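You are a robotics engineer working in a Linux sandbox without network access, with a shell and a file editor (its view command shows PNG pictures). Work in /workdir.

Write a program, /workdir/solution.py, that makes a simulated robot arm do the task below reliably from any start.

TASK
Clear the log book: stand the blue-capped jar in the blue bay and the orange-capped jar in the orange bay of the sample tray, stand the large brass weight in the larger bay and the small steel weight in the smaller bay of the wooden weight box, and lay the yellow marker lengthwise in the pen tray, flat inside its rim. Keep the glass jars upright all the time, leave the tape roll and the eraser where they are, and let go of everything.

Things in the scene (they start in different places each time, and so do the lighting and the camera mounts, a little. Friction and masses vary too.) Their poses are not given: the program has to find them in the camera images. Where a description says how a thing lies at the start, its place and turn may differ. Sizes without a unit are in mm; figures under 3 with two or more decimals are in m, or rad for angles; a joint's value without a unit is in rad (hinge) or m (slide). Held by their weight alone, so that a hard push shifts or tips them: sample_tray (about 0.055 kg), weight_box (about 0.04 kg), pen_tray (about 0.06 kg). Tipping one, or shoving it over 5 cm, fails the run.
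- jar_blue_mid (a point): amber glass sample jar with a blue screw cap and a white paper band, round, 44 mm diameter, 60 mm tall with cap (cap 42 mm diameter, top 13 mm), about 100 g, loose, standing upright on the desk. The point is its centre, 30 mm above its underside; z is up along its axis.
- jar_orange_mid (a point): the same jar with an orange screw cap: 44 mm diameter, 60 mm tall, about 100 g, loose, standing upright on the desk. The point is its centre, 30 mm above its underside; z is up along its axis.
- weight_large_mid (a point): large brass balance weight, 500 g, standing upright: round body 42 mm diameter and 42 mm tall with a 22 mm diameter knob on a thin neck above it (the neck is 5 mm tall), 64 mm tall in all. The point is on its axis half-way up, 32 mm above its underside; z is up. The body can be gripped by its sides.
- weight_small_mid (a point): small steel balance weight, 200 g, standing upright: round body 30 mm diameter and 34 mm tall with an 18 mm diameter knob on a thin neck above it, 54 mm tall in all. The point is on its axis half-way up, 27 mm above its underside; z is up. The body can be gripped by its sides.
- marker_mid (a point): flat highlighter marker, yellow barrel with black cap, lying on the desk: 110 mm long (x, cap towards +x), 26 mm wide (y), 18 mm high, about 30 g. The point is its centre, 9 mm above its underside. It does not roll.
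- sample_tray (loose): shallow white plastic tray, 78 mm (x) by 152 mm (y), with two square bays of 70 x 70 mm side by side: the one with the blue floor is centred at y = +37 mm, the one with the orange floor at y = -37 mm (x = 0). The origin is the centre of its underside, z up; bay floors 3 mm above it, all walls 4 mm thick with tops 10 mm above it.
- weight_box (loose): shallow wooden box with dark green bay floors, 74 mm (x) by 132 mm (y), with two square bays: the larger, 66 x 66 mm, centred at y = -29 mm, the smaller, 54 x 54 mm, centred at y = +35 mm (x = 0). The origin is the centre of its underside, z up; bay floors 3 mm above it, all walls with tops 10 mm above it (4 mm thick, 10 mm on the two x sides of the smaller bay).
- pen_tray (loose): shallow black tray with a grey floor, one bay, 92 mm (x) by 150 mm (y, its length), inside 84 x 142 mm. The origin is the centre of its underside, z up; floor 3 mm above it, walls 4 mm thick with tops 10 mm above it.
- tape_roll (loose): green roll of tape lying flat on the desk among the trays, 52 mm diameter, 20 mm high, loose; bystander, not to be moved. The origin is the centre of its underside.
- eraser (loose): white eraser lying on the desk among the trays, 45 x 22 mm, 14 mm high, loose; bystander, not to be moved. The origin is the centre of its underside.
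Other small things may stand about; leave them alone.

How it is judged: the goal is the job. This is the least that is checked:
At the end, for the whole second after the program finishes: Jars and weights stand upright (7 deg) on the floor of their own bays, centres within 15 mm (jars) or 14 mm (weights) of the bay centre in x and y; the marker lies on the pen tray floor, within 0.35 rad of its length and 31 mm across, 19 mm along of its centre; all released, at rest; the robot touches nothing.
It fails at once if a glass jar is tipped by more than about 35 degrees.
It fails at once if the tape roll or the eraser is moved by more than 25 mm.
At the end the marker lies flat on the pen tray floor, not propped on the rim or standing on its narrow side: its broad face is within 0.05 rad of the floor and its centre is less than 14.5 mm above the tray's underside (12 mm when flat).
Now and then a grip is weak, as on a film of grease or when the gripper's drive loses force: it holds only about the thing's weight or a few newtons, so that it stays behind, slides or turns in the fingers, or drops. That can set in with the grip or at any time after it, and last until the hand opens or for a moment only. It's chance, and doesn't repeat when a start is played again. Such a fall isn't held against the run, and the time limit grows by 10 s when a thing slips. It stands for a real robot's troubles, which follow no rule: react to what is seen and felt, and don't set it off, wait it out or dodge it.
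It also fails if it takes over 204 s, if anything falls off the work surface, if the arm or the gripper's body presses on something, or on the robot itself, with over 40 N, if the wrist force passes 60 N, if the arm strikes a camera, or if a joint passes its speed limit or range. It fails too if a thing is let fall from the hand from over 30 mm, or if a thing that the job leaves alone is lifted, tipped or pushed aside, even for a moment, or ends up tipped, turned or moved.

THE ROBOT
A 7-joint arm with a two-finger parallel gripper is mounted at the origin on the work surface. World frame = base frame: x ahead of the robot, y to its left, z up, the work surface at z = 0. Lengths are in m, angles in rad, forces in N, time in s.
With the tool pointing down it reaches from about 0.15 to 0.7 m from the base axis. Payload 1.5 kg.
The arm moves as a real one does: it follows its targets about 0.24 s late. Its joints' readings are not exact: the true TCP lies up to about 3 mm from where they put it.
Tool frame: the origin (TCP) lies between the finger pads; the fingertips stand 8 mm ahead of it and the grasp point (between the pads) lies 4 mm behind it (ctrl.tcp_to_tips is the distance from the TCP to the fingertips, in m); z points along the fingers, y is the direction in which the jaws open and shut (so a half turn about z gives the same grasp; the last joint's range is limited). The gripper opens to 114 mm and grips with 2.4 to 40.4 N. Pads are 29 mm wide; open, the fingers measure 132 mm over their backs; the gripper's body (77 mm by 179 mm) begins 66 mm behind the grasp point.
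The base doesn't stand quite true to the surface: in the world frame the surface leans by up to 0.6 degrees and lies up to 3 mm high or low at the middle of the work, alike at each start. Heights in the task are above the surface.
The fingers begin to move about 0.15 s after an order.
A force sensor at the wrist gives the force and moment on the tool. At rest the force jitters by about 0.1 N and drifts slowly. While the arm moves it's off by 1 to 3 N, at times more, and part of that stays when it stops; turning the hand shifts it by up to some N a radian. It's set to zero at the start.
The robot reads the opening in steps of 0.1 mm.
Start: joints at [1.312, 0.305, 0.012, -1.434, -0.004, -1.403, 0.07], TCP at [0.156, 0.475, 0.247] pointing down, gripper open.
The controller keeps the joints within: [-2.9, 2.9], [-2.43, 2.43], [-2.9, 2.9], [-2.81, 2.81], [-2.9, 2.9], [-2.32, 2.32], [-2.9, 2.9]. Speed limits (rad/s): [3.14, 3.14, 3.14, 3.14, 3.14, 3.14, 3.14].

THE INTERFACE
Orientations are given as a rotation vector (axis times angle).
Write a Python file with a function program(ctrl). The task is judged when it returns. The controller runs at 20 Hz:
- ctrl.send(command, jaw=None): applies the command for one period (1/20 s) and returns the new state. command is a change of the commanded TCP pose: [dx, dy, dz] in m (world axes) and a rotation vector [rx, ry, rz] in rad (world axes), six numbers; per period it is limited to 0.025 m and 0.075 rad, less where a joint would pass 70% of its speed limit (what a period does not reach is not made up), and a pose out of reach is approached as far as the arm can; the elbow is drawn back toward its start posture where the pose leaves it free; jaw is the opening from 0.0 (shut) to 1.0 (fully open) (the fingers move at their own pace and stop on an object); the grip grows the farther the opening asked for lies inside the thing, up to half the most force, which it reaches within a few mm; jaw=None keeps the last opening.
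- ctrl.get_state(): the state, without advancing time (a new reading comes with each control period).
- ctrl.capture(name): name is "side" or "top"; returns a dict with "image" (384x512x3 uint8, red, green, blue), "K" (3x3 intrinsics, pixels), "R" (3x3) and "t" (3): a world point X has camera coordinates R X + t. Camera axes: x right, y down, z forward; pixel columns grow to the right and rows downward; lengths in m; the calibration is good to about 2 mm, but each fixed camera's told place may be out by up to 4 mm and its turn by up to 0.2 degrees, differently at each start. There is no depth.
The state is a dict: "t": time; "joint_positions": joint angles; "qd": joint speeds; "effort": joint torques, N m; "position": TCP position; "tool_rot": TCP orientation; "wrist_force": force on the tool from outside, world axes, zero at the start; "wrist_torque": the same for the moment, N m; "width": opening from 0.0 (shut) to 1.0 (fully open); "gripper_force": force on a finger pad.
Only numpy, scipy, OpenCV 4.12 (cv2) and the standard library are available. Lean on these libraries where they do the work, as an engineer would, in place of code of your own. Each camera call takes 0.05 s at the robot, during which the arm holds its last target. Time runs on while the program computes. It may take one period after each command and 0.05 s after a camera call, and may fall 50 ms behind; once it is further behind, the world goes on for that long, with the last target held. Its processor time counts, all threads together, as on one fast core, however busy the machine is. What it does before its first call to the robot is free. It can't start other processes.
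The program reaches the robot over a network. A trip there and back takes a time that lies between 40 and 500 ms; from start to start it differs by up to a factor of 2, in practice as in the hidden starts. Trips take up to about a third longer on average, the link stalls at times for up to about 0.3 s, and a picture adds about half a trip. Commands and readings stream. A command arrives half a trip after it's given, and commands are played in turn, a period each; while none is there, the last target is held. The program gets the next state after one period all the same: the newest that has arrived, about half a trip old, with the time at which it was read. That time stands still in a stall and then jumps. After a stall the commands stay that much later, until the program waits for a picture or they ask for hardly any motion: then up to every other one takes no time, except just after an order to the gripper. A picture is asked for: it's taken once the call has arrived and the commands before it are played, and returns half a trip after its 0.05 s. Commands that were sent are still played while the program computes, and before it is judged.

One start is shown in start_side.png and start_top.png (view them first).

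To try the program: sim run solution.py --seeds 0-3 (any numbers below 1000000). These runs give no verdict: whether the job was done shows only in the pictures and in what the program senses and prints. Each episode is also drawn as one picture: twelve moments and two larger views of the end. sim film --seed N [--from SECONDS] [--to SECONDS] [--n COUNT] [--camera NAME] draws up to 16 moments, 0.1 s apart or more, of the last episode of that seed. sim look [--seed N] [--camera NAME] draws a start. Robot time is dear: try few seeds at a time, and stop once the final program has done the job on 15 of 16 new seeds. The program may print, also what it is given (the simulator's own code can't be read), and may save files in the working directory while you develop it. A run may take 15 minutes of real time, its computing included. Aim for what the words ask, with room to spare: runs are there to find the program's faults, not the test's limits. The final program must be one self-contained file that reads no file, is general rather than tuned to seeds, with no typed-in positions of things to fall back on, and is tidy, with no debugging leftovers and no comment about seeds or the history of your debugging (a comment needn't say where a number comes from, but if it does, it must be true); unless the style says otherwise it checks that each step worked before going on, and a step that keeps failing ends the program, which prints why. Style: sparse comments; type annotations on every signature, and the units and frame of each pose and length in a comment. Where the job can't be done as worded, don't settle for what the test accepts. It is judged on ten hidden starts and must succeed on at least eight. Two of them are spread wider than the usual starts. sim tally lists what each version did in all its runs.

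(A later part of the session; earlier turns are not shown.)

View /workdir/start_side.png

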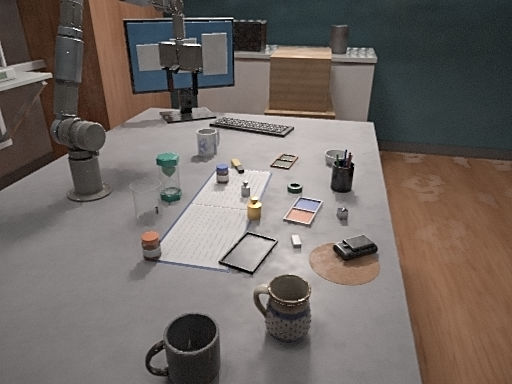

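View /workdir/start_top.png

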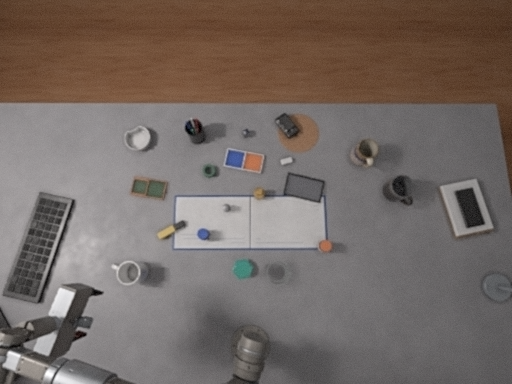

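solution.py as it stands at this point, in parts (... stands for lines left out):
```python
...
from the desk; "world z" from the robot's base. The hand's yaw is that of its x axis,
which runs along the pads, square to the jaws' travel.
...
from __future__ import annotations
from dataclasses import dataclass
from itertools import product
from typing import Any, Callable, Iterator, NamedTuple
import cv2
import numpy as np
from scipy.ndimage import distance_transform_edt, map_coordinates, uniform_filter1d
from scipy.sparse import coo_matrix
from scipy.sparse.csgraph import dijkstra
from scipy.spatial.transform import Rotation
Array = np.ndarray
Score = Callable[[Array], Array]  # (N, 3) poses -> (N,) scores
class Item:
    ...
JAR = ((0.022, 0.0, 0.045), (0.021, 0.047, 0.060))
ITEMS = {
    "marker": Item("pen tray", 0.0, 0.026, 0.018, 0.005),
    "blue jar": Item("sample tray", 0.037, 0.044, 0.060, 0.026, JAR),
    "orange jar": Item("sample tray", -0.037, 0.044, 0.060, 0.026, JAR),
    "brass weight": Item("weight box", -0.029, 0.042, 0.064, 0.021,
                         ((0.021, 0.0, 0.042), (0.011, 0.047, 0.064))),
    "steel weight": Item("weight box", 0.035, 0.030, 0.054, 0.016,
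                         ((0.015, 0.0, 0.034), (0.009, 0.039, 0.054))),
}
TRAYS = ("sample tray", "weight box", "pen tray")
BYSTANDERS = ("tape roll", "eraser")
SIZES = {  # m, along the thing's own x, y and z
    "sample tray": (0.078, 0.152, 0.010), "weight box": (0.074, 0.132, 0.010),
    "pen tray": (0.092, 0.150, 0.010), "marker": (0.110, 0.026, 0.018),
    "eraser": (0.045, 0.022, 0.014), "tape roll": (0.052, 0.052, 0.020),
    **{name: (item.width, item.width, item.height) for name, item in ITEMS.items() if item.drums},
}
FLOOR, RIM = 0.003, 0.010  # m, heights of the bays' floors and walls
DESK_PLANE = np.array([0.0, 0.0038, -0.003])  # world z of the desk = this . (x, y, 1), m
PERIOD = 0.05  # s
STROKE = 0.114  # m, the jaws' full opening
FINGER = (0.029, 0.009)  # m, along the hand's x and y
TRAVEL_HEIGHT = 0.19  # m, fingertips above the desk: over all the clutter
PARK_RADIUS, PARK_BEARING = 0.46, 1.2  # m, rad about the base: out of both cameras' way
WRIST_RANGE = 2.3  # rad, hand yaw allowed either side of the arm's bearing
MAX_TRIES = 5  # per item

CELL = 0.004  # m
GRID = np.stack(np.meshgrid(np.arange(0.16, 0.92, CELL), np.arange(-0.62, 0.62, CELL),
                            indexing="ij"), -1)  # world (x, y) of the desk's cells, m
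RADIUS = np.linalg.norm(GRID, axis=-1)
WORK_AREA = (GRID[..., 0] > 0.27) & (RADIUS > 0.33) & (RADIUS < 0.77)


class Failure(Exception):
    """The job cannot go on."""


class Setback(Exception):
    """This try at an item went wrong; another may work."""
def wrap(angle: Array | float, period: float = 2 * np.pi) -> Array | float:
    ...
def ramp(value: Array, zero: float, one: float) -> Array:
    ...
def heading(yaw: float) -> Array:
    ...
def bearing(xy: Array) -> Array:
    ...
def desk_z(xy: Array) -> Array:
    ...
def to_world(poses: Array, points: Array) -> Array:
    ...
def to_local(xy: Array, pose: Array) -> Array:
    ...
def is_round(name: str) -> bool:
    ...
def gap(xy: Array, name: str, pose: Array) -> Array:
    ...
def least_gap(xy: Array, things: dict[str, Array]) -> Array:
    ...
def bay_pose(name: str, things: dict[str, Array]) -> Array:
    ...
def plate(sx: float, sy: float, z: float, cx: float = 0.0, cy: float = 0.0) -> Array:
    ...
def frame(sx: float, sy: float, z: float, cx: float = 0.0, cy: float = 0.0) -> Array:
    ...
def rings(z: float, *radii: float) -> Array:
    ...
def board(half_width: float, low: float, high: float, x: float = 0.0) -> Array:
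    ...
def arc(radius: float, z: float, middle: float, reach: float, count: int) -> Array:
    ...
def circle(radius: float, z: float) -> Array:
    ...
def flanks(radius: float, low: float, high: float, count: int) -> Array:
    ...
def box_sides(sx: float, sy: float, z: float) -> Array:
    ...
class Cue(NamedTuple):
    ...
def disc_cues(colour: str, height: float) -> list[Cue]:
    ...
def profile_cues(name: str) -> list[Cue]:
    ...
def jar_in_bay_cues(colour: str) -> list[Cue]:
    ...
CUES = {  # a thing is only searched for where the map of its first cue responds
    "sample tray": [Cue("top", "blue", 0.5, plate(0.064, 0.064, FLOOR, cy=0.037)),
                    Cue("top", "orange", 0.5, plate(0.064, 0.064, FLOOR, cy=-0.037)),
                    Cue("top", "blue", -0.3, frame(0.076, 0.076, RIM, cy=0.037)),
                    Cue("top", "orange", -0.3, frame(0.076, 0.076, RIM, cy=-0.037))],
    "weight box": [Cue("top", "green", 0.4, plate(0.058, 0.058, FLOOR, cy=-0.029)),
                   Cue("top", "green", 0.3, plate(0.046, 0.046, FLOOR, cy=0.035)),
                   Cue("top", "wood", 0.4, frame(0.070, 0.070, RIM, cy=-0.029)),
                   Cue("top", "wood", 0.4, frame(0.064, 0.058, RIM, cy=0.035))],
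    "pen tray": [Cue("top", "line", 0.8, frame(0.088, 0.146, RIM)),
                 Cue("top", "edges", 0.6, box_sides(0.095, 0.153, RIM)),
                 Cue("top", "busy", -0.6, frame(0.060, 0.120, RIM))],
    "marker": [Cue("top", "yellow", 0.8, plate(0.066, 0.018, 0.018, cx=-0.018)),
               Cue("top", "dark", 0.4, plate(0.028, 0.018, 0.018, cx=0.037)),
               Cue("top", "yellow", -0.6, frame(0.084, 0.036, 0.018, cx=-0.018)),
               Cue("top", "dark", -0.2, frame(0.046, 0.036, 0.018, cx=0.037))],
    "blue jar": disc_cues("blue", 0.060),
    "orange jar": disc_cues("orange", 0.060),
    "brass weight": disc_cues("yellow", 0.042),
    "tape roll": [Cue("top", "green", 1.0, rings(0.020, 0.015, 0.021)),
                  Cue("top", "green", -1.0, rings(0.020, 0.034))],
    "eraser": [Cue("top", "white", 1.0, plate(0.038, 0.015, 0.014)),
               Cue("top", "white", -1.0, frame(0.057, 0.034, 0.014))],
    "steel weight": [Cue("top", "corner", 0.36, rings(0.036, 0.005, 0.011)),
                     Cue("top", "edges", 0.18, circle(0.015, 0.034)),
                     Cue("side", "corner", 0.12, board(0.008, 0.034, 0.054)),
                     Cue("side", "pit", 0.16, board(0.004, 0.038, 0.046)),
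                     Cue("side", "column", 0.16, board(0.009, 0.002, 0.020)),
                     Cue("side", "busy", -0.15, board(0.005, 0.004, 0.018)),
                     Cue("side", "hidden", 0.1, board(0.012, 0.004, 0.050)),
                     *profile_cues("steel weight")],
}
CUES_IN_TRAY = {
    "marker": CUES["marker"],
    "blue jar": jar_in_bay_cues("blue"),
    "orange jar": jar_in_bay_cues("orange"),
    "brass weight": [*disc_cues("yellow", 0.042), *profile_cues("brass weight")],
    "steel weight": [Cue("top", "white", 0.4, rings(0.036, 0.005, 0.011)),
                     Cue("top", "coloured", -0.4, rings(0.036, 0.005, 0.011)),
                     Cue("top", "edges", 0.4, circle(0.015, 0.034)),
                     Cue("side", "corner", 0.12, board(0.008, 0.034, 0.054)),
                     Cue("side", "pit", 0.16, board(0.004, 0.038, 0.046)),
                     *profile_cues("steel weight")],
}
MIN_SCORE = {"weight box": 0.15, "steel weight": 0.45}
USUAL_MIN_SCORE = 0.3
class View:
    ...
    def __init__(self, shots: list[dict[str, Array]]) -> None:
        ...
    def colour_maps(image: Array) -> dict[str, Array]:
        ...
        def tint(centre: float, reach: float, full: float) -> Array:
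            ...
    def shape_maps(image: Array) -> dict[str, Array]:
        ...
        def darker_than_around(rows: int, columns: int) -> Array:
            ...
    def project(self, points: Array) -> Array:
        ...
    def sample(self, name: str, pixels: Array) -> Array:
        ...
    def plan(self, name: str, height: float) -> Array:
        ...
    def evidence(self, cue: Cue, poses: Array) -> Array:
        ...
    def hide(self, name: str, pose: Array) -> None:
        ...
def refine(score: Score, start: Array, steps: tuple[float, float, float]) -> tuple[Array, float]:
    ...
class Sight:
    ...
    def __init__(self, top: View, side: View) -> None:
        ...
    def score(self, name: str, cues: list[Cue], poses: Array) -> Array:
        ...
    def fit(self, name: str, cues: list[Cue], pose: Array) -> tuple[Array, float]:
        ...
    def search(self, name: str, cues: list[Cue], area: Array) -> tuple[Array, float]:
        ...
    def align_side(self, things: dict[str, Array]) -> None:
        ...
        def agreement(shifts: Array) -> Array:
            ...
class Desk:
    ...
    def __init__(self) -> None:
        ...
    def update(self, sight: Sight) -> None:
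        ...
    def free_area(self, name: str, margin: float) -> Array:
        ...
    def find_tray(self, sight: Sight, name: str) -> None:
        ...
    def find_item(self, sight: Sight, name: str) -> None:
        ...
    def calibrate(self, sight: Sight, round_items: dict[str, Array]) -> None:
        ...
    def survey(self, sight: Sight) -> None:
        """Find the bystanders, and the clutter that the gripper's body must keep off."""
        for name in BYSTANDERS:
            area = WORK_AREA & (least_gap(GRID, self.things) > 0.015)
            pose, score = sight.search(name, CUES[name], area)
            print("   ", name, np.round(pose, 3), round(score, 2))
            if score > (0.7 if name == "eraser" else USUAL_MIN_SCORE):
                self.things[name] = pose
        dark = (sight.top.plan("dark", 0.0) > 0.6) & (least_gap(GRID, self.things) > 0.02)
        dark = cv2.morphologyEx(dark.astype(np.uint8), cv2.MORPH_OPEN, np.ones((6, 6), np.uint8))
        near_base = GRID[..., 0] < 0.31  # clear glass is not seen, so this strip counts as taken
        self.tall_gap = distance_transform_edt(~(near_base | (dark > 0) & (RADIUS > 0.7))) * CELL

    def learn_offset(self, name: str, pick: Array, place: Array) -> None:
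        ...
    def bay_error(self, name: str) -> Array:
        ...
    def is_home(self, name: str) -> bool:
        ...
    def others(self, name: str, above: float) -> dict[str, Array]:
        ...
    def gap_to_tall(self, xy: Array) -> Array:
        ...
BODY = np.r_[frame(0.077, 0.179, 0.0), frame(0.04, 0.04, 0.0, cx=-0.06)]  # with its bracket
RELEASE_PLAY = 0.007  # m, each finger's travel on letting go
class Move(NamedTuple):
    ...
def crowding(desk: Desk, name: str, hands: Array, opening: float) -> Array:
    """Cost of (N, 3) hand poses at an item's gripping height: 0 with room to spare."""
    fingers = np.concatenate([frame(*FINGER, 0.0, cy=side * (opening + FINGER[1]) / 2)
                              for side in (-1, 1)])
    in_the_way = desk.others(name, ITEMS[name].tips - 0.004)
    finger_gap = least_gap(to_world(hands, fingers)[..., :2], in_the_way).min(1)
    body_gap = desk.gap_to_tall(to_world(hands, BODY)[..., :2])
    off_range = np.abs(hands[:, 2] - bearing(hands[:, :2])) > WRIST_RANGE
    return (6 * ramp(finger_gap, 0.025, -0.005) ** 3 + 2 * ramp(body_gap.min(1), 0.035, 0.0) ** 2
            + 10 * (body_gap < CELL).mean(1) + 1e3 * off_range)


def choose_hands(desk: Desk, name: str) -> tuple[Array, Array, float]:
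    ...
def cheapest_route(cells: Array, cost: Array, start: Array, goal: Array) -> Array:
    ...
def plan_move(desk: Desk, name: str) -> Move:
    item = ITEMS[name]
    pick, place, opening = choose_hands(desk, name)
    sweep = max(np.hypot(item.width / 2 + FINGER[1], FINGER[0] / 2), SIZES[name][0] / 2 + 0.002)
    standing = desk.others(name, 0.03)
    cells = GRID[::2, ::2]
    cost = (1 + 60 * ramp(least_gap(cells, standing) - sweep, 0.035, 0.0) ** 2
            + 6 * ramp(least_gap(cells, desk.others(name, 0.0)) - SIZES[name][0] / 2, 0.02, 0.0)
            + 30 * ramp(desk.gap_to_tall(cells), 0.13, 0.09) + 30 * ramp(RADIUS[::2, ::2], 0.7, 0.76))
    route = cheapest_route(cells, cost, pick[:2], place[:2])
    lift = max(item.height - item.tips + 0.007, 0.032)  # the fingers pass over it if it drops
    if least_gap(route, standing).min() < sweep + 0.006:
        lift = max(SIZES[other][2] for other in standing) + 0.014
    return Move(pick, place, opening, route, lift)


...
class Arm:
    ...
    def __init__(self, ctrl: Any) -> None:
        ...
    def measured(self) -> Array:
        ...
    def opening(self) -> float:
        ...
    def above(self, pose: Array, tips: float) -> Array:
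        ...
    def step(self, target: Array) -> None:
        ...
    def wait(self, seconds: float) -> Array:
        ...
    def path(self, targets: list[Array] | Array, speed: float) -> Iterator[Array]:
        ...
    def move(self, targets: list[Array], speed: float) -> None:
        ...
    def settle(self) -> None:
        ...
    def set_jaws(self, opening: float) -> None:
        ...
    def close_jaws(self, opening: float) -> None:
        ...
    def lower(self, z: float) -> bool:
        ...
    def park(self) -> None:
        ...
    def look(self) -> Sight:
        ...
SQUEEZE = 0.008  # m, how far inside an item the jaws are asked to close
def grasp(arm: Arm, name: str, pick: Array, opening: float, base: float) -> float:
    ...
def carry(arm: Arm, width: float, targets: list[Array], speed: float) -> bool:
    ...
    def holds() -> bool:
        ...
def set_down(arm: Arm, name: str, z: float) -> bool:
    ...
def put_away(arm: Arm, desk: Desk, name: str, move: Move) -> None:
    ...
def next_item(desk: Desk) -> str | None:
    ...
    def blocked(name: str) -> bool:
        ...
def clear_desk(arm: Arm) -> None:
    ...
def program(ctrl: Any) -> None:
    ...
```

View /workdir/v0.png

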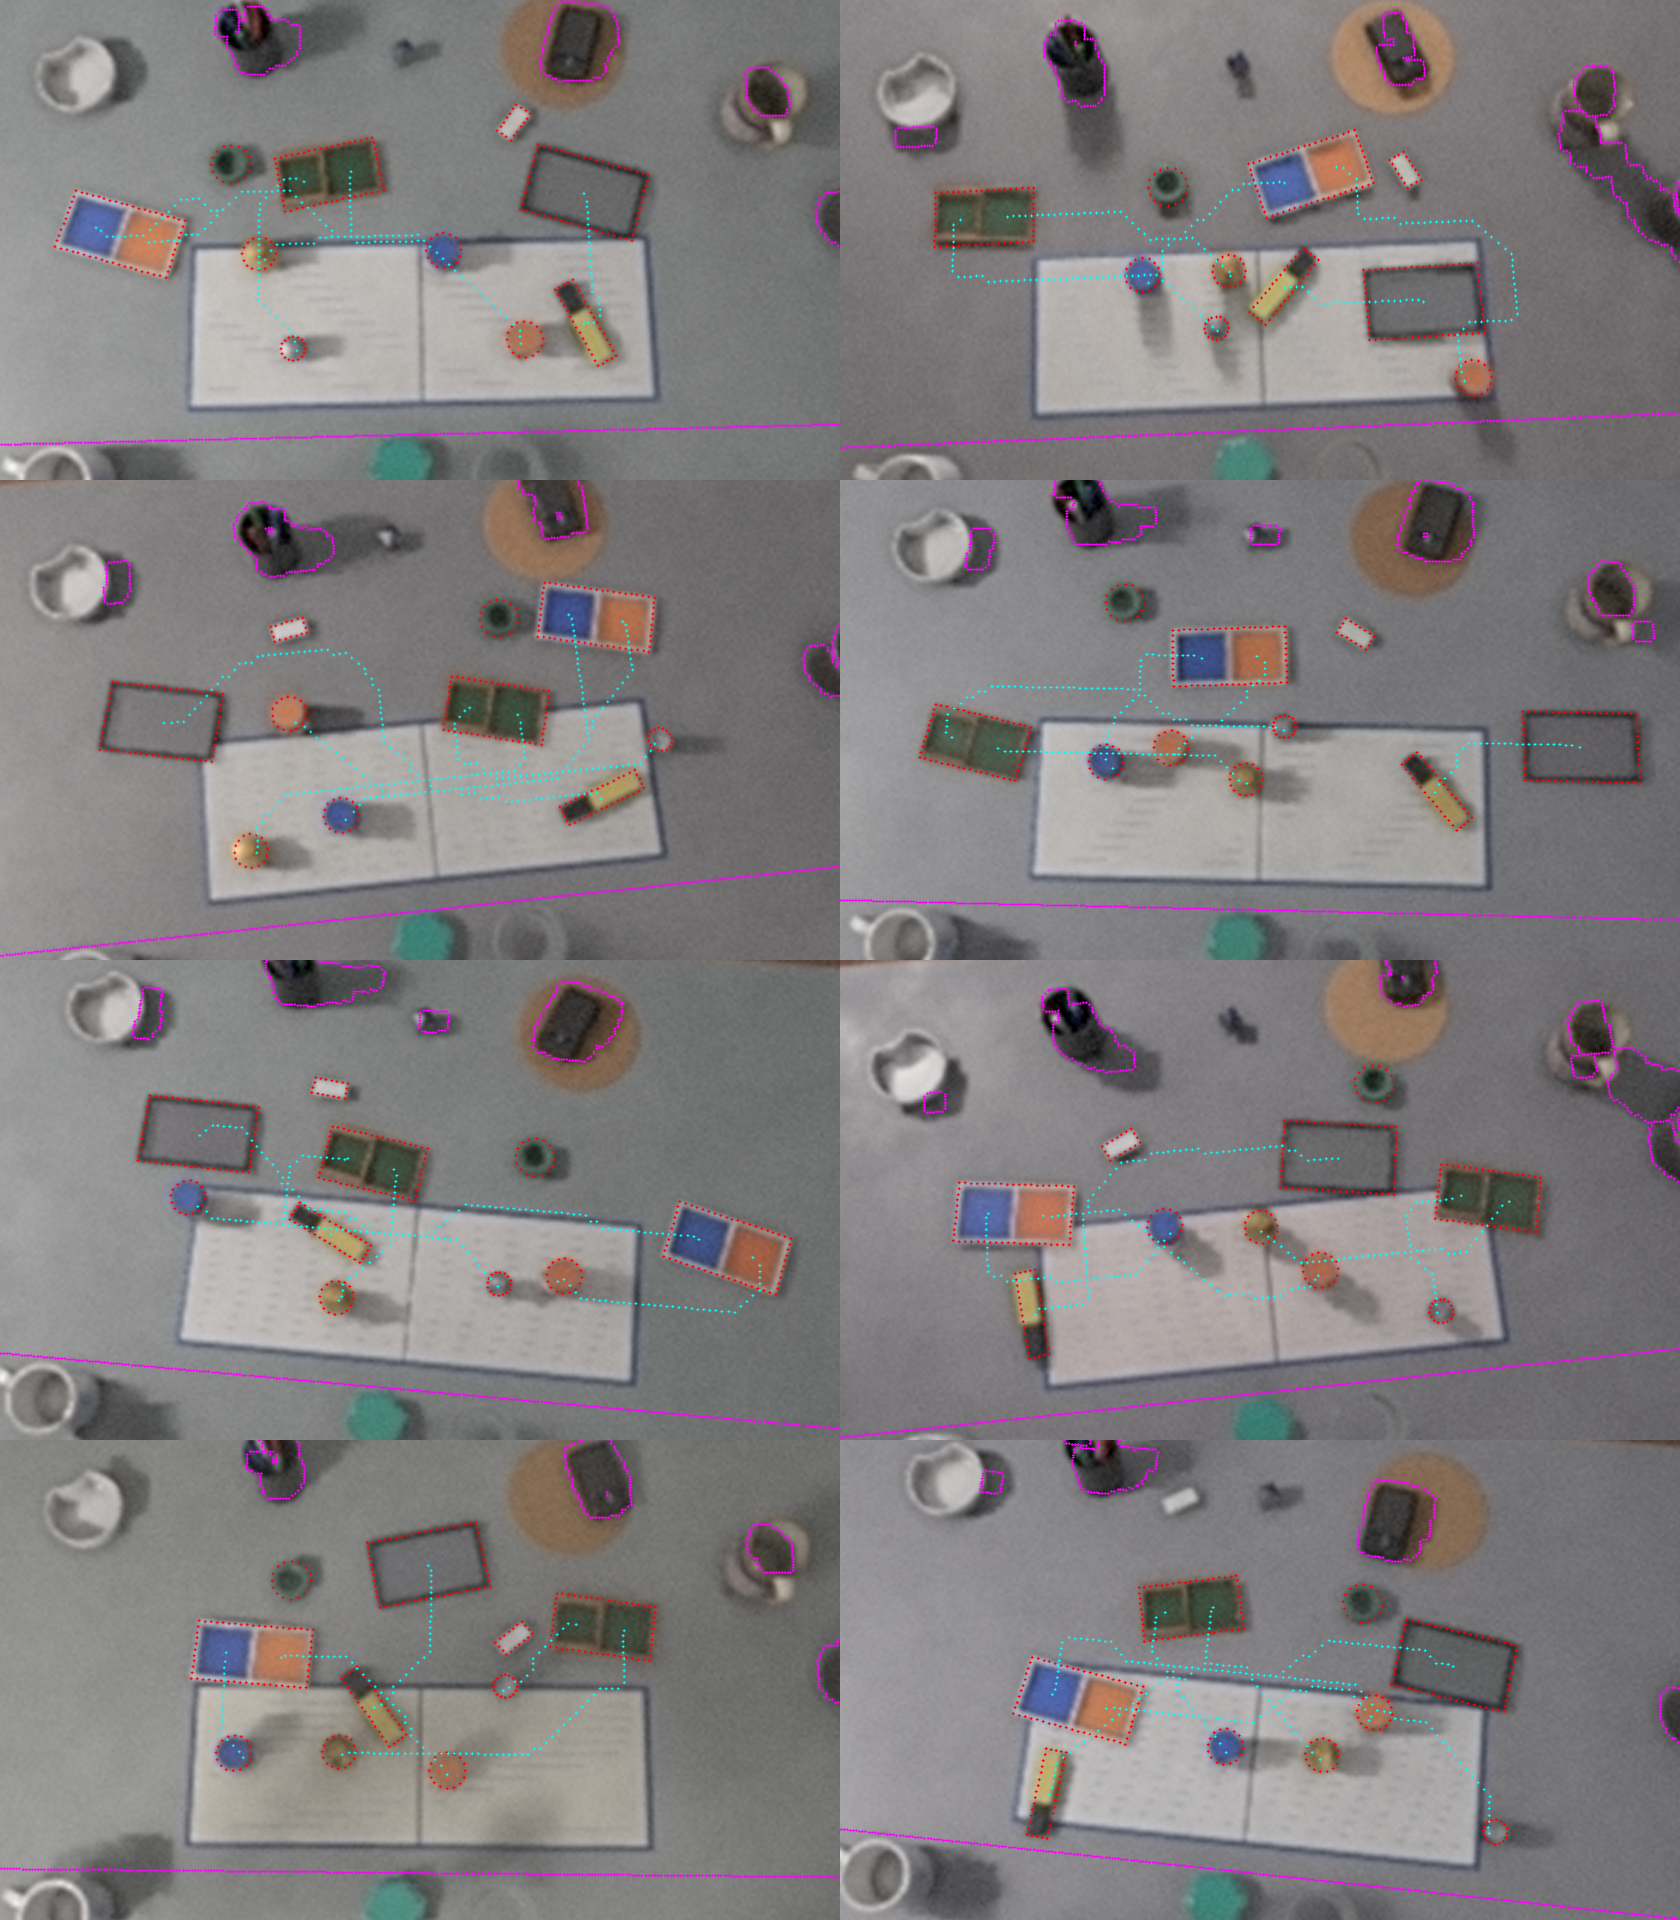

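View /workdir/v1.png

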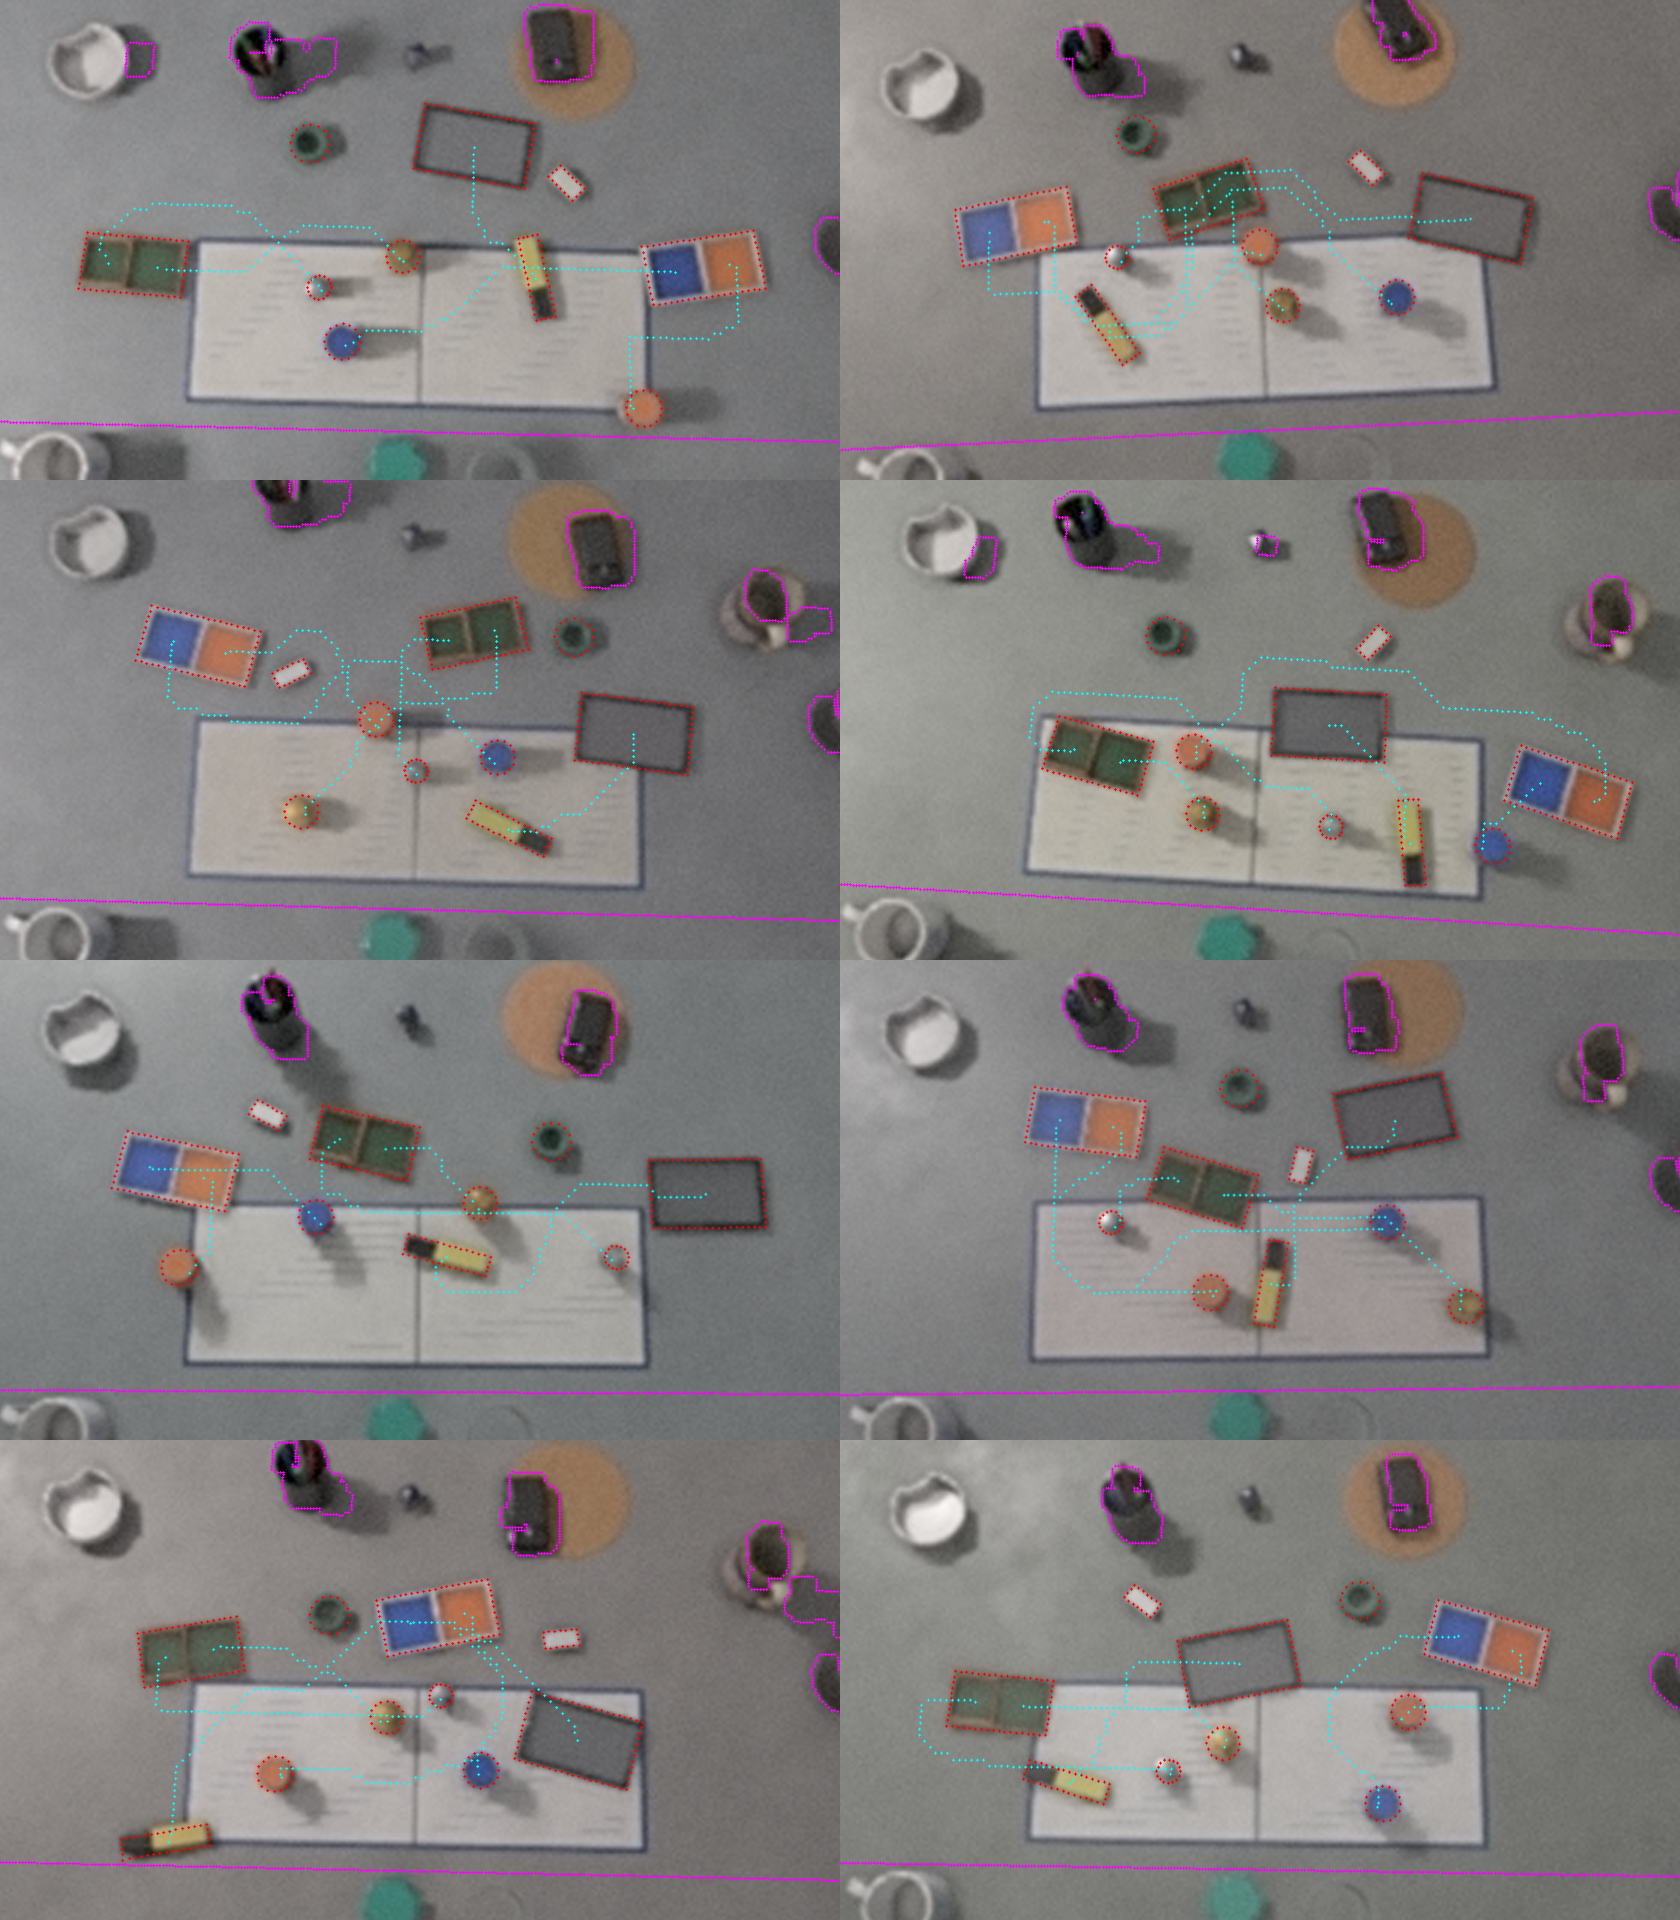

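```bash
cd /workdir; python3 - <<'E'
s=open('solution.py').read()
def rep(a,b):
    global s
    assert s.count(a)==1,a
    s=s.replace(a,b)
rep('''        dark = (sight.top.plan("dark", 0.0) > 0.6) & (least_gap(GRID, self.things) > 0.02)
        dark = cv2.morphologyEx(dark.astype(np.uint8), cv2.MORPH_OPEN, np.ones((6, 6), np.uint8))
        near_base = GRID[..., 0] < 0.31  # clear glass is not seen, so this strip counts as taken
        self.tall_gap = distance_transform_edt(~(near_base | (dark > 0) & (RADIUS > 0.7))) * CELL
''','''        marked = (sight.top.plan("dark", 0.0) > 0.6) | (sight.top.plan("busy", 0.0) > 0.45)
        outskirts = (GRID[..., 0] < NEAR_STRIP + 0.015) | (RADIUS > 0.7)
        clutter = (marked & outskirts & (least_gap(GRID, self.things) > 0.02)).astype(np.uint8)
        for operation in (cv2.MORPH_CLOSE, cv2.MORPH_OPEN):
            clutter = cv2.morphologyEx(clutter, operation, np.ones((7, 7), np.uint8))
        self.tall_gap = distance_transform_edt(clutter == 0) * CELL
''')
rep('''(RADIUS < 0.77)
''','''(RADIUS < 0.77)
NEAR_STRIP = 0.31  # m, world x; the hand shuns the desk below this, as clear glass is not seen
''')
rep('''    body_gap = desk.gap_to_tall(to_world(hands, BODY)[..., :2])
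''','''    body = to_world(hands, BODY)[..., :2]
    body_gap = desk.gap_to_tall(body)
''')
rep('''            + 10 * (body_gap < CELL).mean(1) + 1e3 * off_range)''','''            + 10 * (body_gap < CELL).mean(1) + 1e3 * off_range
            + 2 * ramp(body[..., 0].min(1) - NEAR_STRIP, 0.025, -0.05))''')
rep('''    cost = (1 + 60 * ramp(least_gap(cells, standing) - sweep, 0.035, 0.0) ** 2
            + 6 * ramp(least_gap(cells, desk.others(name, 0.0)) - SIZES[name][0] / 2, 0.02, 0.0)
            + 30 * ramp(desk.gap_to_tall(cells), 0.13, 0.09) + 30 * ramp(RADIUS[::2, ::2], 0.7, 0.76))
''','''    bystanders = {n: pose for n, pose in desk.things.items() if n in BYSTANDERS}
    half_length = SIZES[name][0] / 2
    tall_gap = np.minimum(desk.gap_to_tall(cells), cells[..., 0] - NEAR_STRIP)
    cost = (1 + 60 * ramp(least_gap(cells, standing) - sweep, 0.035, 0.0) ** 2
            + 6 * ramp(least_gap(cells, desk.others(name, 0.0)) - half_length, 0.02, 0.0)
            + 20 * ramp(least_gap(cells, bystanders) - half_length, 0.02, -0.02)
            + 30 * ramp(tall_gap, 0.12, 0.07) + 30 * ramp(RADIUS[::2, ::2], 0.7, 0.76))
''')
open('solution.py','w').write(s)
E
cat > hook.py <<'E'

_program=program
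def program(ctrl):
    import pickle,os,time
    class W:
        tcp_to_tips=ctrl.tcp_to_tips
        log=[];shots=[]
        def get_state(s): return ctrl.get_state()
        def send(s,c,j=None):
            r=ctrl.send(c,j); s.log.append((np.array(c),j,r)); return r
        def capture(s,n):
            r=ctrl.capture(n); s.shots.append(r); return r
    w=W()
    try: _program(w)
    finally:
        n=len(os.listdir('runs')); pickle.dump((w.log,w.shots),open(f'runs/r{n}.pkl','wb')); print('log',n)
E
mkdir -p runs; cat solution.py hook.py > dbg.py; time sim run dbg.py --seeds 0
```

```text
seed 0: ran (174.51 s, 5.17 s of it while the program computed)
  peaks (forces smoothed over 0.04 s; joint_speed as a share of its limit): {'wrist_N': 10.77, 'joint_speed': 0.46}
  printed:
        tape roll [0.665 0.247 0.   ] 0.71
        eraser [ 0.716 -0.127  2.5  ] 0.91
        [ 0.446 -0.206  0.438] [ 0.619 -0.217  1.27 ] 0.066 0.078 [-0.0016 -0.0003]
        touched True -0.1 w 25.8
        marker [0.673 0.13  4.806] 0.42 [ 0.617 -0.217  1.188] 0.66
        blue jar [ 0.536 -0.028  0.   ] 0.71 [0.578 0.406 0.   ] 0.4
        orange jar [ 0.423 -0.125  0.   ] 0.64 [0.553 0.34  0.   ] 0.35
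        brass weight [0.541 0.205 0.   ] 0.58 [0.663 0.126 0.   ] 0.21
        steel weight [0.421 0.162 0.   ] 0.83 [0.641 0.195 0.   ] 0.36
    29 s, marker: set down, seen (2, 1) mm off centre
        [ 0.536 -0.028  0.   ] [0.588 0.427 0.   ] 0.08399999999999999 0.041 [-0.001   0.0002]
        touched True -0.2 w 43.4
        marker [0.673 0.133 4.819] 0.42 [ 0.617 -0.217  1.206] 0.65
        blue jar [0.613 0.481 0.   ] 0.0 [0.59  0.421 0.   ] 0.76
        orange jar [ 0.423 -0.125  0.   ] 0.64 [0.557 0.352 0.   ] 0.36
        brass weight [0.54  0.204 0.   ] 0.57 [0.625 0.121 0.   ] 0.22
        steel weight [0.421 0.162 0.   ] 0.83 [0.64  0.195 0.   ] 0.37
    52 s, blue jar: set down, seen (4, -5) mm off centre
        [ 0.423 -0.125  0.524] [0.566 0.356 0.785] 0.08399999999999999 0.041 [0.0002 0.0037]
        touched True -1.0 w 43.2
        marker [0.672 0.134 4.825] 0.42 [ 0.617 -0.217  1.206] 0.66
        blue jar [0. 0. 0.] -inf [0.591 0.43  0.   ] 0.61
        orange jar [0.564 0.32  0.   ] 0.28 [0.57  0.361 0.   ] 0.8
        brass weight [0.541 0.205 0.   ] 0.58 [0.666 0.125 0.   ] 0.22
        steel weight [0.421 0.162 0.   ] 0.83 [0.641 0.195 0.   ] 0.36
    76 s, orange jar: set down, seen (0, 0) mm off centre
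        [0.541 0.205 0.262] [0.656 0.09  0.262] 0.082 0.049999999999999996 [0.0004 0.0033]
        touched True -0.0 w 41.4
        marker [0.669 0.117 1.781] 0.58 [ 0.617 -0.217  1.188] 0.66
        blue jar [0. 0. 0.] -inf [0.591 0.43  0.   ] 0.61
        orange jar [0.564 0.32  0.   ] 0.28 [0.57  0.361 0.   ] 0.8
        brass weight [ 0.749 -0.177  0.   ] 0.1 [0.666 0.075 0.   ] 0.44
        steel weight [0.421 0.162 0.   ] 0.84 [0.642 0.192 0.   ] 0.38
    99 s, brass weight: set down, seen (7, -17) mm off centre
        [0.666 0.075 0.   ] [0.656 0.09  0.   ] 0.082 0.049999999999999996 [0.0004 0.0033]
        touched True -0.1 w 40.4
        marker [0.633 0.108 1.569] 0.59 [ 0.617 -0.217  1.2  ] 0.66
        blue jar [0. 0. 0.] -inf [0.591 0.43  0.   ] 0.61
        orange jar [0.564 0.32  0.   ] 0.28 [0.57  0.361 0.   ] 0.8
        brass weight [ 0.745 -0.191  0.   ] 0.09 [0.639 0.082 0.   ] 0.41
        steel weight [0.421 0.162 0.   ] 0.83 [0.645 0.19  0.   ] 0.38
    119 s, brass weight: set down, seen (-15, -1) mm off centre
        [0.639 0.082 0.   ] [0.653 0.084 0.   ] 0.082 0.049999999999999996 [0.0004 0.0033]
        touched True -0.1 w 41.5
        marker [0.667 0.111 1.75 ] 0.58 [ 0.617 -0.218  1.206] 0.66
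        blue jar [0. 0. 0.] -inf [0.591 0.43  0.   ] 0.62
        orange jar [0.564 0.32  0.   ] 0.29 [0.57  0.361 0.   ] 0.81
        brass weight [ 0.75  -0.179  0.   ] 0.09 [0.661 0.071 0.   ] 0.54
        steel weight [0.421 0.162 0.   ] 0.83 [0.646 0.189 0.   ] 0.46
    138 s, brass weight: set down, seen (11, -12) mm off centre
        [0.661 0.071 0.   ] [0.65  0.083 0.   ] 0.082 0.049999999999999996 [0.0026 0.0077]
        touched True -0.1 w 41.4
        marker [0.665 0.113 1.719] 0.58 [ 0.617 -0.217  1.188] 0.66
        blue jar [0. 0. 0.] -inf [0.59 0.43 0.  ] 0.62
        orange jar [0.564 0.32  0.   ] 0.28 [0.57  0.361 0.   ] 0.8
        brass weight [ 0.743 -0.188  0.   ] 0.1 [0.663 0.071 0.   ] 0.44
        steel weight [0.421 0.162 0.   ] 0.84 [0.644 0.189 0.   ] 0.42
    158 s, brass weight: set down, seen (13, -12) mm off centre
        [0.663 0.071 0.   ] [0.65  0.083 0.   ] 0.082 0.049999999999999996 [0.004  0.0106]
    167 s, brass weight: poor grip, 37 mm wide with 17 N
        marker [0.666 0.11  1.7  ] 0.59 [ 0.617 -0.217  1.188] 0.66
        blue jar [0. 0. 0.] -inf [0.591 0.43  0.   ] 0.61
        orange jar [0.564 0.32  0.   ] 0.29 [0.57  0.361 0.   ] 0.8
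        brass weight [ 0.747 -0.181  0.   ] 0.1 [0.638 0.066 0.   ] 0.54
        steel weight [0.421 0.162 0.   ] 0.83 [0.646 0.187 0.   ] 0.4
    Stopped: the brass weight is not in its bay after 5 tries.
    log 0
seed 0 drawn, picture: /workdir/pics/film_22_0.png
1 run

real	3m16.086s
user	0m0.035s
sys	0m0.004s
```

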